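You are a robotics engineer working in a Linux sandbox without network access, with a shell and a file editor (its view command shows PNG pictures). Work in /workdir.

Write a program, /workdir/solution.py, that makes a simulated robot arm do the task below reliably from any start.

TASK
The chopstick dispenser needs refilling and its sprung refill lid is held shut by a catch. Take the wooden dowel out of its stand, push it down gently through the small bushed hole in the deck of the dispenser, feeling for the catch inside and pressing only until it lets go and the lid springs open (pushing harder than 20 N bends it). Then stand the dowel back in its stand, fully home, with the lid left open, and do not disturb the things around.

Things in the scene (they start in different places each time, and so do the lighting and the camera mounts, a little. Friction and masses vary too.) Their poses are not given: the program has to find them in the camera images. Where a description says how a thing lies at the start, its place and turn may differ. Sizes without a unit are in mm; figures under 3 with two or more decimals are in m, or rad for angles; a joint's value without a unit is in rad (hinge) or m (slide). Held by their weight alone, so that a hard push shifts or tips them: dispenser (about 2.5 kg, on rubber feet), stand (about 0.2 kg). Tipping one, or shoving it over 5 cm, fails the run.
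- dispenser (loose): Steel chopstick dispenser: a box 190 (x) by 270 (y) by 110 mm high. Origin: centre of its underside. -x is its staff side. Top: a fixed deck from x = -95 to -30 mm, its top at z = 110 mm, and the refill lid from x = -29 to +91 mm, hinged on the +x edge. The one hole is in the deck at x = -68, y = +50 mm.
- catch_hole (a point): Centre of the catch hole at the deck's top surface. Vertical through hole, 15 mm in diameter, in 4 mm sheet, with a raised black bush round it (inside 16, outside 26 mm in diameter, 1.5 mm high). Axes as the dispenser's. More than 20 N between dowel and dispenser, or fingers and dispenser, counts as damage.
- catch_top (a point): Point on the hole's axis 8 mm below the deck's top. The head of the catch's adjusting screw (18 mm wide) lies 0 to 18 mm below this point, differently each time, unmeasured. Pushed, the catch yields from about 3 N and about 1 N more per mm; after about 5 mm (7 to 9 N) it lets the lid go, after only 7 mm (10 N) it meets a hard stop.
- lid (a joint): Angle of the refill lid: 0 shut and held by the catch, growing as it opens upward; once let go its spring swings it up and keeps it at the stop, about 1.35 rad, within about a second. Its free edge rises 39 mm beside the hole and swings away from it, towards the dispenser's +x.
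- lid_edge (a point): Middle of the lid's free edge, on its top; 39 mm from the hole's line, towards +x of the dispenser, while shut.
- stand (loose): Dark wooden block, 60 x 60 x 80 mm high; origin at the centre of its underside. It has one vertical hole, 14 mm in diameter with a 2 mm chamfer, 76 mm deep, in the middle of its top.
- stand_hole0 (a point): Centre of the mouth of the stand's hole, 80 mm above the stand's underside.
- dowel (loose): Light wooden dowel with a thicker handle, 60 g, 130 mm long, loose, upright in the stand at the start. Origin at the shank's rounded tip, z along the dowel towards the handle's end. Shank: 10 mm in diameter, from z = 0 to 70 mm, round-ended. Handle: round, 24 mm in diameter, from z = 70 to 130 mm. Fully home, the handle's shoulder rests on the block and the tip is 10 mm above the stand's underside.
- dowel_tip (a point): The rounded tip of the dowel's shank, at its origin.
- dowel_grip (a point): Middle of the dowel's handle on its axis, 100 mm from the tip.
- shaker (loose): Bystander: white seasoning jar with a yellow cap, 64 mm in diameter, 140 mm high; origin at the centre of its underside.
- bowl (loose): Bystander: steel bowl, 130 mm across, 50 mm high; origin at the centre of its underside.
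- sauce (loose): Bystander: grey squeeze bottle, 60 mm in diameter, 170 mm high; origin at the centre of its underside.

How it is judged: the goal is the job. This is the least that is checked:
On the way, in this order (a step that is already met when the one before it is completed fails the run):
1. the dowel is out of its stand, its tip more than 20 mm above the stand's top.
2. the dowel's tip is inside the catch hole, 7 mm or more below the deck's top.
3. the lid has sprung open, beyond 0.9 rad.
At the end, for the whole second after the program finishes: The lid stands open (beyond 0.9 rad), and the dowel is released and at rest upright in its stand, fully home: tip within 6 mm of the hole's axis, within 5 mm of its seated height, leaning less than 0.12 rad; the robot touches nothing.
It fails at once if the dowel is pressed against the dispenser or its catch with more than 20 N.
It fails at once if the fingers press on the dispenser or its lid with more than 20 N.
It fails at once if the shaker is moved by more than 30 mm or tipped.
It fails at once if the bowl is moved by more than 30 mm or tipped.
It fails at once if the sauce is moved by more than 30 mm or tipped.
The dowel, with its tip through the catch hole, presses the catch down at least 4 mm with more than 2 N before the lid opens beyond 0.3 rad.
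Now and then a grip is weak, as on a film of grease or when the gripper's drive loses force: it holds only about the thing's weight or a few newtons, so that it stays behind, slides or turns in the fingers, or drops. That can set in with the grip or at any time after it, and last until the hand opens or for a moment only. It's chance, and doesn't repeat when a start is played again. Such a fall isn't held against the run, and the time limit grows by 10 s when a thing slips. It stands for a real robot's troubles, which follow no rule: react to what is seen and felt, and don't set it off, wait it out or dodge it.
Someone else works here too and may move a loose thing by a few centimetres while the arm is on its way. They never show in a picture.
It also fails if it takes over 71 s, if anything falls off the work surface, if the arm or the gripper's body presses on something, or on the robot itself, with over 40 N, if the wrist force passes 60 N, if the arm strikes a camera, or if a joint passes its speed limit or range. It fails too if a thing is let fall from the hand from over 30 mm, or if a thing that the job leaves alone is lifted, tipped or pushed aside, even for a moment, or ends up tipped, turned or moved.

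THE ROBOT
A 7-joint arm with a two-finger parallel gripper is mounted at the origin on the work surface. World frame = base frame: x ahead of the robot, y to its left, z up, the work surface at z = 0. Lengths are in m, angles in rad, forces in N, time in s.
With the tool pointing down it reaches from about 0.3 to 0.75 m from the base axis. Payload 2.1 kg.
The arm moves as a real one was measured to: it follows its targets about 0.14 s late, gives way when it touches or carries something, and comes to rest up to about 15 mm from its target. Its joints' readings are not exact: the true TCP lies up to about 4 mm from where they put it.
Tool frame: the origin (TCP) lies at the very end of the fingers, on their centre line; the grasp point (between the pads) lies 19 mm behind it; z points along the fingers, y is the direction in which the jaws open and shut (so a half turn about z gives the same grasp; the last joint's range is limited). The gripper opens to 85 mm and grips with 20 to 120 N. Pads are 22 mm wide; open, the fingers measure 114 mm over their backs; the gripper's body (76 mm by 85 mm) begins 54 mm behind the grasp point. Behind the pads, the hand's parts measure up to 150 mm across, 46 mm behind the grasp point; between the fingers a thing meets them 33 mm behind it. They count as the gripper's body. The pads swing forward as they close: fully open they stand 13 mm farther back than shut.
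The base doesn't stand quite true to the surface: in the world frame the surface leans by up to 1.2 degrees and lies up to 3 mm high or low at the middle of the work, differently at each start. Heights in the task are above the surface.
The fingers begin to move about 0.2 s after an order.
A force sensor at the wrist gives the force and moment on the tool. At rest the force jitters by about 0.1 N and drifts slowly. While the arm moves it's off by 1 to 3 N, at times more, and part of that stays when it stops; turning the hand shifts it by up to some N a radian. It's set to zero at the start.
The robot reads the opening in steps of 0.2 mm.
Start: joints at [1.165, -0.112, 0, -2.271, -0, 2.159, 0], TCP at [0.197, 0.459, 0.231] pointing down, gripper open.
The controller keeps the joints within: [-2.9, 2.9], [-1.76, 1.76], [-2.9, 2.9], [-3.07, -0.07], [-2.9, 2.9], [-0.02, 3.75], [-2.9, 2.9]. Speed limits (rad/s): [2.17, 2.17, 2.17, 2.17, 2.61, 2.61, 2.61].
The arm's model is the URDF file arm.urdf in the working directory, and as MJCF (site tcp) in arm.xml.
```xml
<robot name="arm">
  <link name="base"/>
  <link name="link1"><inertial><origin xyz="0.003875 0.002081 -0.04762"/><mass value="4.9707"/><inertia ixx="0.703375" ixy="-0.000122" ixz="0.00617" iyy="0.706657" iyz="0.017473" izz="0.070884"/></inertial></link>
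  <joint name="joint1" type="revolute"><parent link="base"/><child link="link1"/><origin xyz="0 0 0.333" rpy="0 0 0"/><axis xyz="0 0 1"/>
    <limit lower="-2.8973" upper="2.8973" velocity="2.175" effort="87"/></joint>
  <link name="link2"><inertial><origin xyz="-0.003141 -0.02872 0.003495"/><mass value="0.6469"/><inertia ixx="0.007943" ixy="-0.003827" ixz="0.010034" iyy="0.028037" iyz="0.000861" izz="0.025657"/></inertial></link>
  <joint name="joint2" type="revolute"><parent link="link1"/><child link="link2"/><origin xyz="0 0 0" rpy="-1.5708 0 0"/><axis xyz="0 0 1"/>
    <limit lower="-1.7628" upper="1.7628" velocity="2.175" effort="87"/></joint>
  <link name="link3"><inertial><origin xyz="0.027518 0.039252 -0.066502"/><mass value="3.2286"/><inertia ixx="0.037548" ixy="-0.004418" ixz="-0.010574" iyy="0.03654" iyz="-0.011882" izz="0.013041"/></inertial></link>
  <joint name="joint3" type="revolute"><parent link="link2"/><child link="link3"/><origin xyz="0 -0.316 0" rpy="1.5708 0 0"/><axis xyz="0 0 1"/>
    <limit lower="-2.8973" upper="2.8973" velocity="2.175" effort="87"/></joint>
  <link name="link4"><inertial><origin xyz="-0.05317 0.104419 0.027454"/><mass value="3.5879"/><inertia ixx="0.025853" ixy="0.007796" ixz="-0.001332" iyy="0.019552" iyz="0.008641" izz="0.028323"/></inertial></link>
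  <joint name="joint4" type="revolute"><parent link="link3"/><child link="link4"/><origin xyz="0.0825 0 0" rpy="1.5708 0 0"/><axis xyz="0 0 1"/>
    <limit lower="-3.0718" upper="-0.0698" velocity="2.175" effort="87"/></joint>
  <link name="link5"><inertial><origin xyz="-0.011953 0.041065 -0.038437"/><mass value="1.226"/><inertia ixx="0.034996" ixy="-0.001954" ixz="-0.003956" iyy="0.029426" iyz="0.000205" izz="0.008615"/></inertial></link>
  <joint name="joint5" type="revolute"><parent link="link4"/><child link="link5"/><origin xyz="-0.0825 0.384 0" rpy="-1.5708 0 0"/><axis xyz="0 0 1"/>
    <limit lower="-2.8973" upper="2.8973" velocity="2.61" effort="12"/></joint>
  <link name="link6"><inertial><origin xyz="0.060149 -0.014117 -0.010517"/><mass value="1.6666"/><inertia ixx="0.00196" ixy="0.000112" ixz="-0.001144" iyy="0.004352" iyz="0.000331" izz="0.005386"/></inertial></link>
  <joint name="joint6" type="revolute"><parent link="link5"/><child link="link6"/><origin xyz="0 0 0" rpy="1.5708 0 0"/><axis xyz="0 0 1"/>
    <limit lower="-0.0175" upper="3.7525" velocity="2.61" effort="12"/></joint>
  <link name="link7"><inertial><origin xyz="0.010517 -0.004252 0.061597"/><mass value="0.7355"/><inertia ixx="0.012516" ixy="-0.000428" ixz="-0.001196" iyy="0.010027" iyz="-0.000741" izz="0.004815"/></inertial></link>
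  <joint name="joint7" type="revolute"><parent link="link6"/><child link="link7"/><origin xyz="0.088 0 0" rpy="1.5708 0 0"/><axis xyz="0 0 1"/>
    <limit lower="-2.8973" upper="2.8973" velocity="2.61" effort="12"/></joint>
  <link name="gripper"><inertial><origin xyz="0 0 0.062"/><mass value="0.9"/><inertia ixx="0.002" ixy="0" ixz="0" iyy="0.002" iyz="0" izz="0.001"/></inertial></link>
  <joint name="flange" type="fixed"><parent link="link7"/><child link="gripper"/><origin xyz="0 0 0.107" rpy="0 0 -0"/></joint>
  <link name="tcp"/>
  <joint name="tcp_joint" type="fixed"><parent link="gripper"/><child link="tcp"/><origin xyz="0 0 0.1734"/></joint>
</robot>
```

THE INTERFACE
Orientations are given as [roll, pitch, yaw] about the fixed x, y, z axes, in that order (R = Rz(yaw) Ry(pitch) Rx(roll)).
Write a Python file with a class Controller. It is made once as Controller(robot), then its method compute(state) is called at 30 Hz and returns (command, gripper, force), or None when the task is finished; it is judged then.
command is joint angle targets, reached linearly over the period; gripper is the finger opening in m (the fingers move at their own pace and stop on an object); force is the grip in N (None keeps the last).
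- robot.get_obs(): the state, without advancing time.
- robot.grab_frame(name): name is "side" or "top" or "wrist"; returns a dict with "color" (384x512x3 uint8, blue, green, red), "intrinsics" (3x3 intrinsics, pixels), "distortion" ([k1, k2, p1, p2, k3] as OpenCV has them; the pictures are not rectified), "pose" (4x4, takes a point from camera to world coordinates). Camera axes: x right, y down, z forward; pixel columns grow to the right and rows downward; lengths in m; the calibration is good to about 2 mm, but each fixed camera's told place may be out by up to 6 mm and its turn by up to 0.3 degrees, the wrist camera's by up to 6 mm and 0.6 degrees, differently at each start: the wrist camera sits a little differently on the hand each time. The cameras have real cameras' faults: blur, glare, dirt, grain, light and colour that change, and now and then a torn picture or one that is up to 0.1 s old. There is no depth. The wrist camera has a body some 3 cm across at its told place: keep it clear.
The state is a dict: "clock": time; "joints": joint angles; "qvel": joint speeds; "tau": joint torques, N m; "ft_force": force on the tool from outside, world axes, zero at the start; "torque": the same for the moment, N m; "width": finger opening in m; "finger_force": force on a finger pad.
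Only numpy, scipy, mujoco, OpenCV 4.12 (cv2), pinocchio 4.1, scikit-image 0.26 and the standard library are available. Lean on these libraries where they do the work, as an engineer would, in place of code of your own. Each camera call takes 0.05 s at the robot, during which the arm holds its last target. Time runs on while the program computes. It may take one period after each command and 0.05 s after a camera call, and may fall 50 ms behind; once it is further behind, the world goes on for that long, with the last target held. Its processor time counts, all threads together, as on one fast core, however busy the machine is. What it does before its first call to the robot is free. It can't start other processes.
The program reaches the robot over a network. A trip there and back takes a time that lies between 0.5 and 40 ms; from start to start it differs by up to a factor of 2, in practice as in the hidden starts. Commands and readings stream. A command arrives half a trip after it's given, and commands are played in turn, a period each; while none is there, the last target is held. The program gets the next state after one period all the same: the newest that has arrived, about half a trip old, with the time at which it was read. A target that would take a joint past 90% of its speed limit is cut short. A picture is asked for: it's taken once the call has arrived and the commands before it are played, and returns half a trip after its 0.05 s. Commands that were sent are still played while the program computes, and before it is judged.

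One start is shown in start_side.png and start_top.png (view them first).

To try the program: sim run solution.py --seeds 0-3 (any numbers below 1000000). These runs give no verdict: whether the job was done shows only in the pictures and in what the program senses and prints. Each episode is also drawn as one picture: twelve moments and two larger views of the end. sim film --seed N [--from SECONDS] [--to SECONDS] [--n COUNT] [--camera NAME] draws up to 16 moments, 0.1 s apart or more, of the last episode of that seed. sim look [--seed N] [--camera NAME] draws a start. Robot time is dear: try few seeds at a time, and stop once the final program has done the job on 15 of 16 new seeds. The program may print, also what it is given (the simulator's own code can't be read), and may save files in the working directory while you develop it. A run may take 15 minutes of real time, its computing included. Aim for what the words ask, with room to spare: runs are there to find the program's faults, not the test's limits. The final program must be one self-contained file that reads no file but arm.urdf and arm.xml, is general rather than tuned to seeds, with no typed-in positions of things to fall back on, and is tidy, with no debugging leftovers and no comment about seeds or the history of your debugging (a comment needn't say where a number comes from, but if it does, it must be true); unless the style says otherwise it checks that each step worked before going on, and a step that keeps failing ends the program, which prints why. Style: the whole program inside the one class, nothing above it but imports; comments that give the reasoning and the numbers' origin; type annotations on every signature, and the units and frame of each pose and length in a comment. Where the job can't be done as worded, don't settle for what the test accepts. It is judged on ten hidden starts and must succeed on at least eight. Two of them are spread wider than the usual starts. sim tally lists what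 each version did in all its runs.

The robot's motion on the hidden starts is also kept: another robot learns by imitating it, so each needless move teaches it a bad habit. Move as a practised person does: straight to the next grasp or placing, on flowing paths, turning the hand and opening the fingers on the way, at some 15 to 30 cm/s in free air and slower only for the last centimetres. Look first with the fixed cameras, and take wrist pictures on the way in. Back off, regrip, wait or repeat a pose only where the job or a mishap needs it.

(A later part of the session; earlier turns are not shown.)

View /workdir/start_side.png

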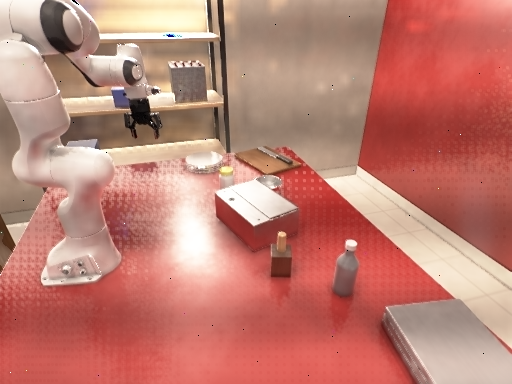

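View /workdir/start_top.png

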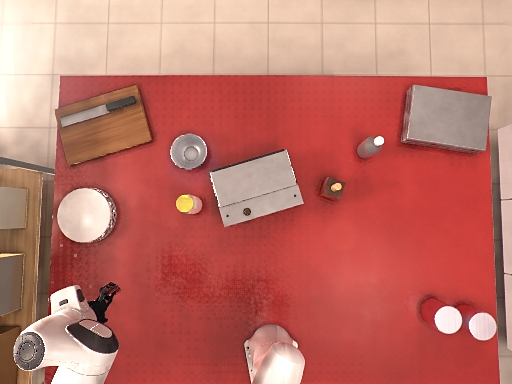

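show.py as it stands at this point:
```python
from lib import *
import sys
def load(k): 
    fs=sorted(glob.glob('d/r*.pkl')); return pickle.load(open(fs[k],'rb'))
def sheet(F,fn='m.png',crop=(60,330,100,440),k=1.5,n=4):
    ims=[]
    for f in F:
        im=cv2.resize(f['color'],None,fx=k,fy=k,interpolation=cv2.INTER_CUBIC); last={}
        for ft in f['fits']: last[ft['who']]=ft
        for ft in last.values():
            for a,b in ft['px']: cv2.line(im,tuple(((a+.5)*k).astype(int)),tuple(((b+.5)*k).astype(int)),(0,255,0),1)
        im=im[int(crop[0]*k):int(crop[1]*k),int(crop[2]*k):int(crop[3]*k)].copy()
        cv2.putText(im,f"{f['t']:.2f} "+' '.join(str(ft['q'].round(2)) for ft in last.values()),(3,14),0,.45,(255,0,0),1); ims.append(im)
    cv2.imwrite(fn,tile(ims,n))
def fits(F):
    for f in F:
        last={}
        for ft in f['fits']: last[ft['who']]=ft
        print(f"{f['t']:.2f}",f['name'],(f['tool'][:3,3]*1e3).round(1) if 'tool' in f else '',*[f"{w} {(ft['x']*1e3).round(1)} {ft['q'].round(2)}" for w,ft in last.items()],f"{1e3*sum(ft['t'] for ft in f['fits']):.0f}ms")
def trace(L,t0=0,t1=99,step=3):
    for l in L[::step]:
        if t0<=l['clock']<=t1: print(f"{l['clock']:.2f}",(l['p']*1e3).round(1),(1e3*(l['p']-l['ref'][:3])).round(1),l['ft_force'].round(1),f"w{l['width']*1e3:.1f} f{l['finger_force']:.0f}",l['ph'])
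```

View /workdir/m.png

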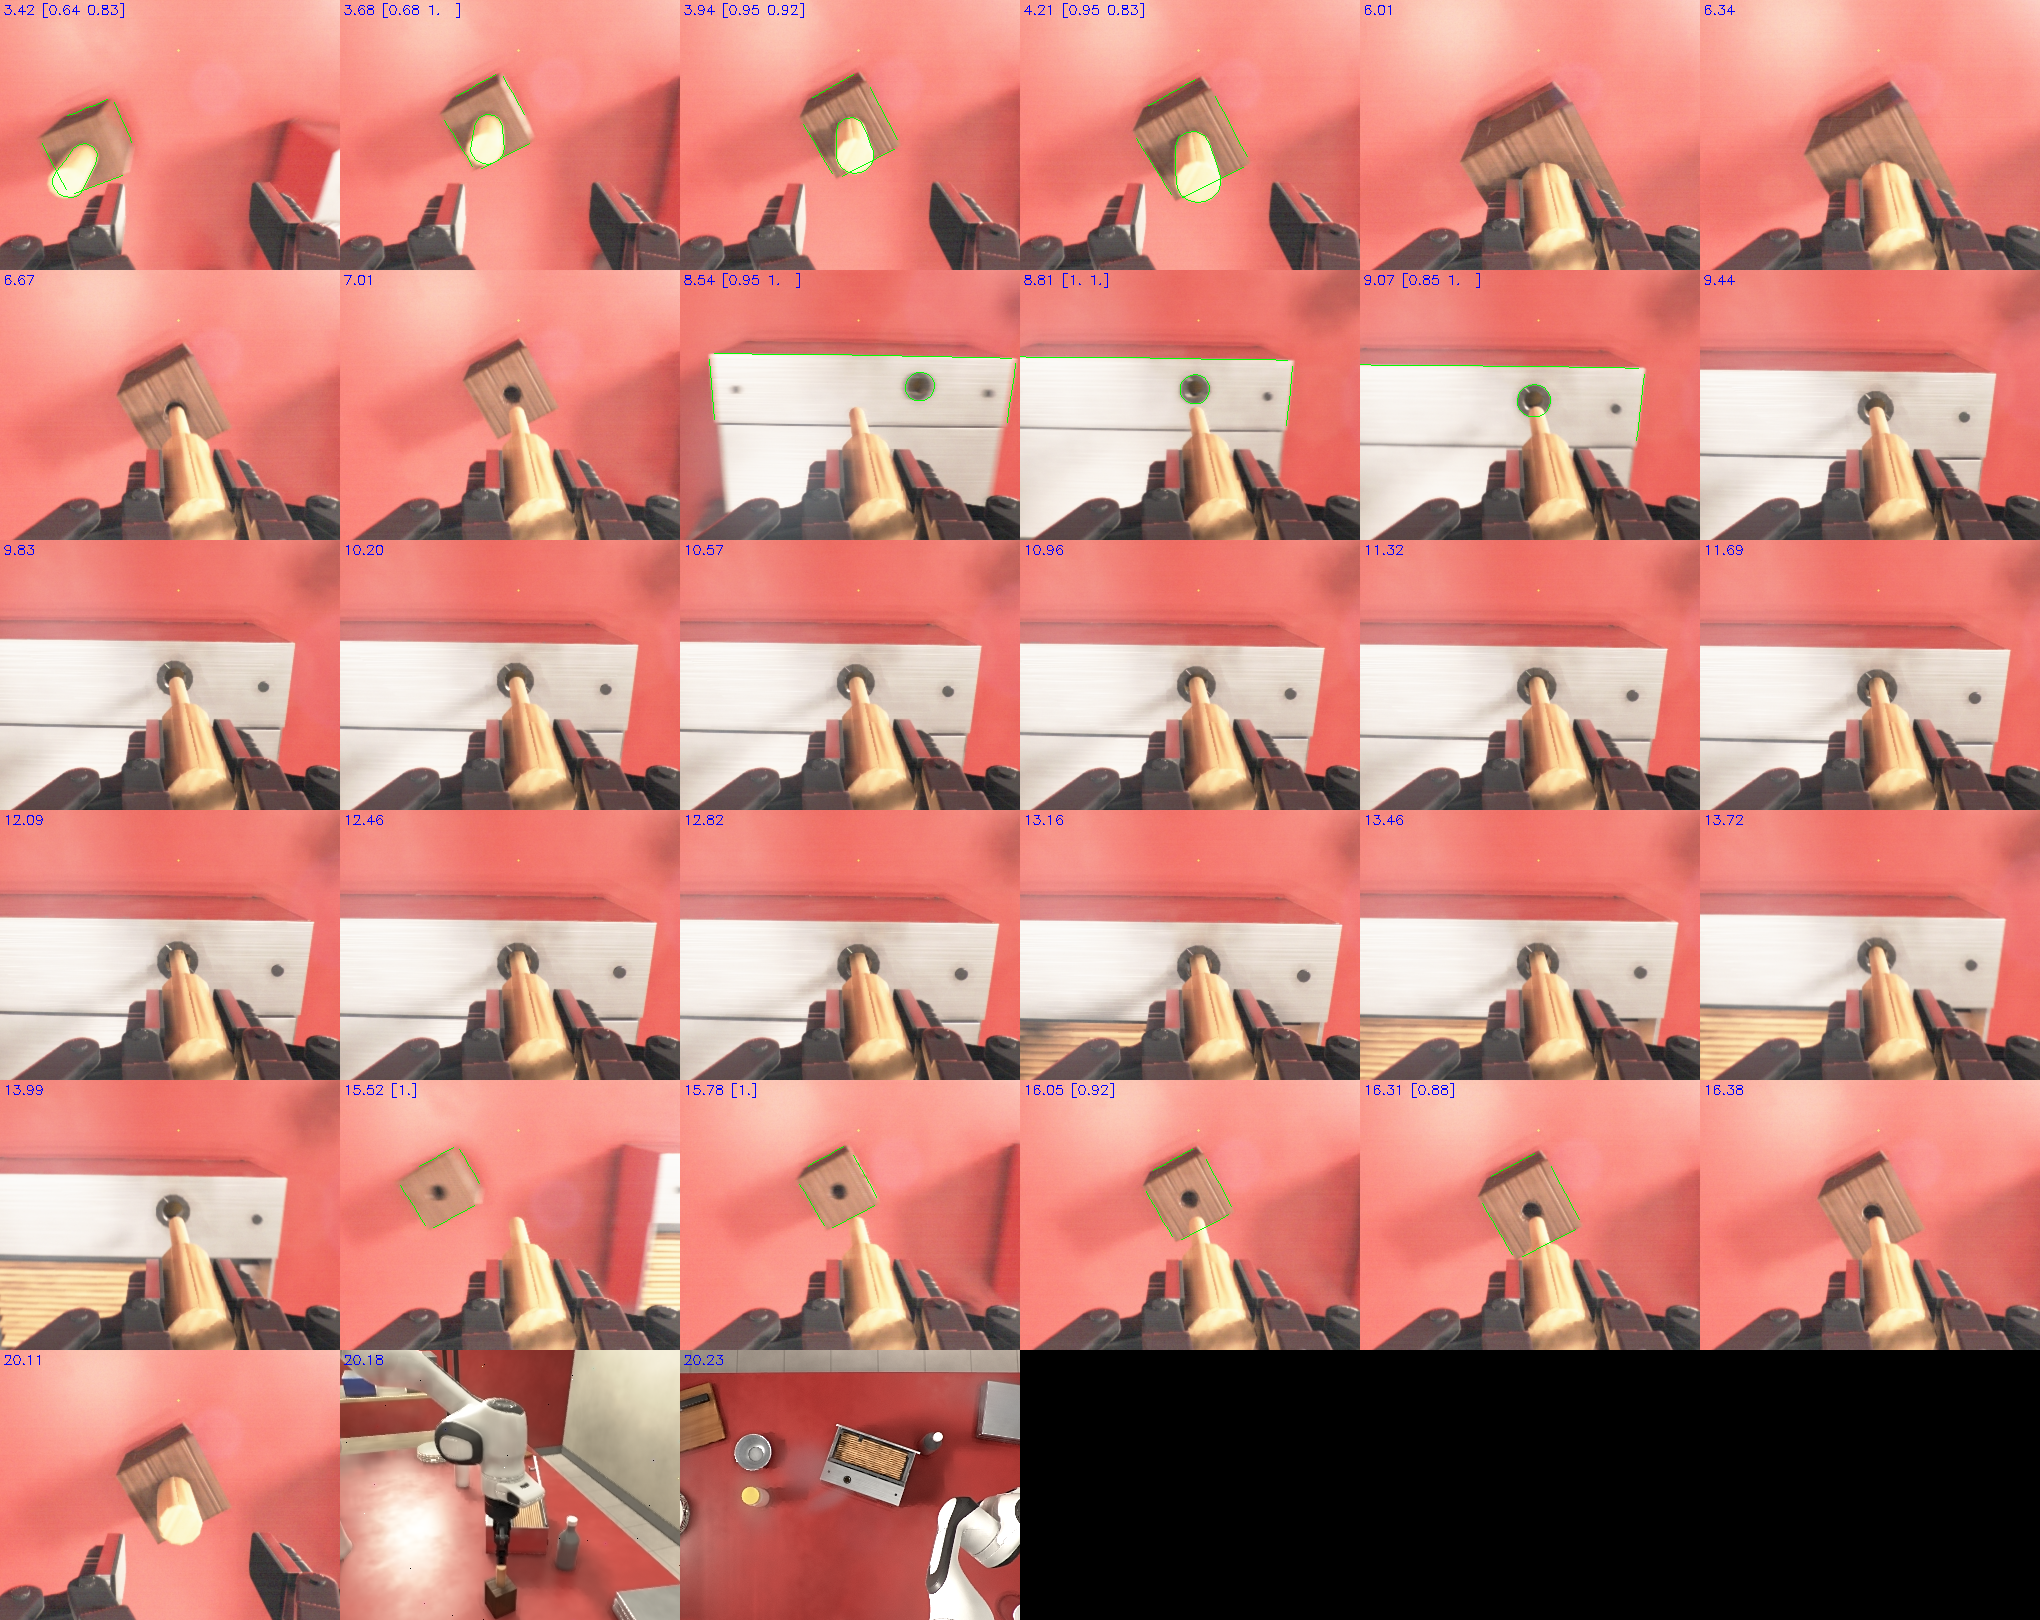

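```bash
cd /workdir; python -c "
from show import *
L,F=load(-1); trace(L,12.3,13.3,1)
cv2.imwrite('m.png',tile([cv2.resize(f['color'][170:384,200:380],None,fx=3.5,fy=3.5,interpolation=cv2.INTER_CUBIC) for f in (F[9],F[11],F[27])],3))"
cat >> t2.py <<'E'
A=np.array(A); o=[]
for a in A:
    d=a[5:7]-a[1:3]; c,s=np.cos(a[3]),np.sin(a[3]); o.append([c*d[0]+s*d[1],-s*d[0]+c*d[1],np.hypot(*(a[5:7]-a[12:14])) if a[12]>.6 and a[13]<-.25 else 9])
o=np.array(o)*1e3; print(o[np.argsort(abs(o[:,1]))[:12]].round()); print(np.sort(o[:,2])[:6], o.min(0),o.max(0))
E
python t2.py | tail -14
```

View /workdir/pics/film_18_0.png

```text
12.32 [558.5  -2.8 174.4] [ 0.1 -0.1  1. ] [ 4.7 -6.  -0.7] w22.7 f59 
12.36 [558.5  -2.8 174. ] [ 0.  -0.1  1. ] [ 4.7 -6.   0.2] w22.7 f59 
12.46 [558.6  -2.8 173.8] [ 0.2 -0.1  2.2] [ 4.  -6.3  1.7] w22.7 f59 
12.49 [558.6  -2.8 173.8] [ 0.2 -0.1  2.6] [ 4.1 -6.3  2. ] w22.7 f59 
12.53 [558.6  -2.8 173.8] [ 0.1 -0.1  3. ] [ 4.2 -6.2  2.3] w22.7 f59 
12.56 [558.5  -2.8 173.6] [ 0.1 -0.1  3.2] [ 4.3 -6.1  2.6] w22.7 f59 
12.59 [558.5  -2.8 173.3] [ 0.  -0.1  3.3] [ 4.2 -6.1  2.8] w22.7 f59 
12.62 [558.4  -2.8 172.8] [-0.  -0.1  3.2] [ 4.3 -6.2  3.2] w22.7 f59 
12.66 [558.4  -2.8 172.3] [-0.  -0.1  3.1] [ 4.4 -6.4  3.6] w22.7 f59 
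12.69 [558.4  -2.8 171.8] [-0.1 -0.1  2.9] [ 4.1 -6.4  3.8] w22.7 f59 
12.72 [558.4  -2.8 171.3] [-0.1 -0.1  2.8] [ 4.3 -6.3  4.5] w22.7 f59 
12.82 [558.4  -2.8 170. ] [-0.  -0.1  2.8] [ 4.2 -6.1  5.5] w22.7 f59 
12.86 [558.4  -2.8 169.6] [-0.  -0.1  2.9] [ 4.  -6.2  5.7] w22.7 f59 
12.89 [558.5  -2.8 169.3] [ 0.  -0.1  3.1] [ 4.  -6.3  6.3] w22.7 f59 
12.93 [558.5  -2.8 169. ] [ 0.  -0.1  3.2] [ 4.1 -6.4  6.6] w22.7 f59 
12.96 [558.3  -2.8 168.5] [-0.1 -0.1  3. ] [ 5.1 -6.2  2.5] w22.7 f59 
12.99 [558.1  -2.8 167.3] [-0.3 -0.1  2.2] [ 4.4 -6.4  6.6] w22.7 f59 
13.03 [558.5  -2.8 166.5] [-0.  -0.1  1.7] [ 4.1 -6.7  7.4] w22.7 f59 
13.06 [558.7  -2.8 166.3] [ 0.3 -0.1  1.9] [ 3.4 -6.6  9.7] w22.7 f60 
13.16 [558.6  -2.8 166.1] [ 0.1 -0.1  1.7] [ 3.2 -6.3 11.7] w22.7 f60 
13.19 [558.6  -2.8 166.1] [ 0.1 -0.1  1.5] [ 3.3 -6.3 11.4] w22.7 f60 
13.22 [558.7  -2.8 166.2] [ 0.2 -0.1  1.2] [ 2.8 -6.4 10.1] w22.7 f60 
13.26 [559.1  -2.8 166.6] [ 0.6 -0.1  0.9] [ 1.9 -6.5  7.9] w22.7 f59 
13.29 [559.3  -2.8 167.1] [ 0.8 -0.1  0.4] [ 2.7 -6.6  6.8] w22.7 f59 
[0.92 0.65 0.16 0.32 0.7  0.68 0.44 1.28 0.89 1.11 1.57 0.51 0.73 0.62 0.93 1.2  0.97 1.66]
[[-120. -195. 9000.]
 [  22. -198. 9000.]
 [-154.  198.  535.]
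 [ 111. -198.  183.]
 [ -49.  208.  561.]
 [ -27. -209.  189.]
 [ -26.  215. 9000.]
 [ -29. -216.  207.]
 [  -7. -217. 9000.]
 [  64. -218.  115.]
 [-171.  223.  637.]
 [ -61.  226. 9000.]]
[110.31 110.63 114.63 134.73 144.03 156.03] [-294.78 -496.28  110.31] [ 147.13  585.76 9000.  ]
```

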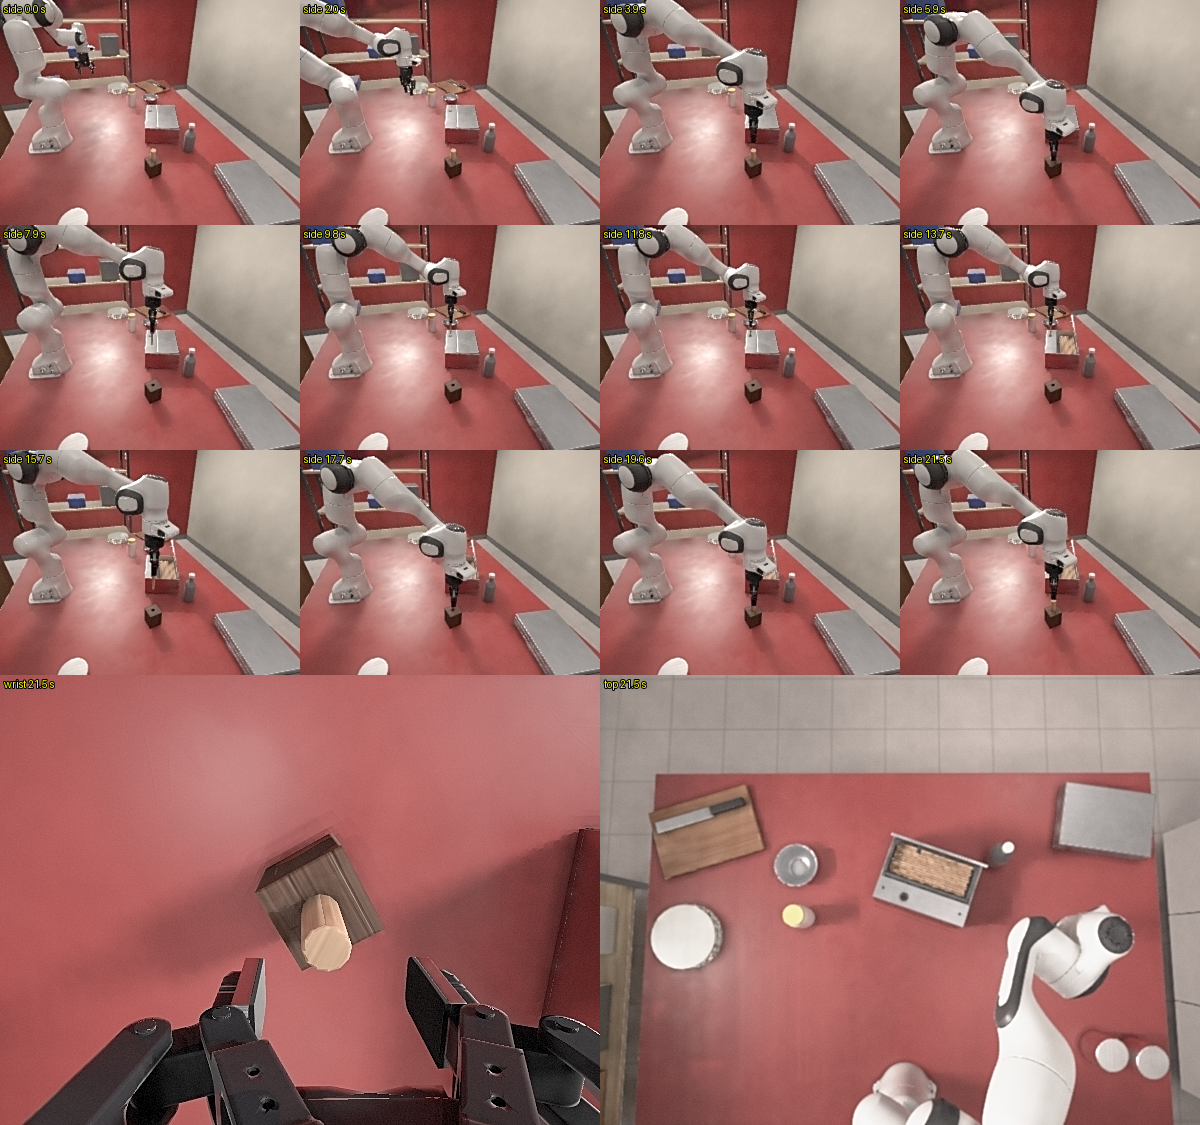

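View /workdir/m.png

```bash
cd /workdir; python -c "
from show import *
L,F=load(-1)
cv2.imwrite('m2.png',tile([cv2.resize(f['color'][170:384,200:380],None,fx=3.5,fy=3.5,interpolation=cv2.INTER_CUBIC) for f in (F[9],F[11],F[27])],3))"
```

View /workdir/m2.png

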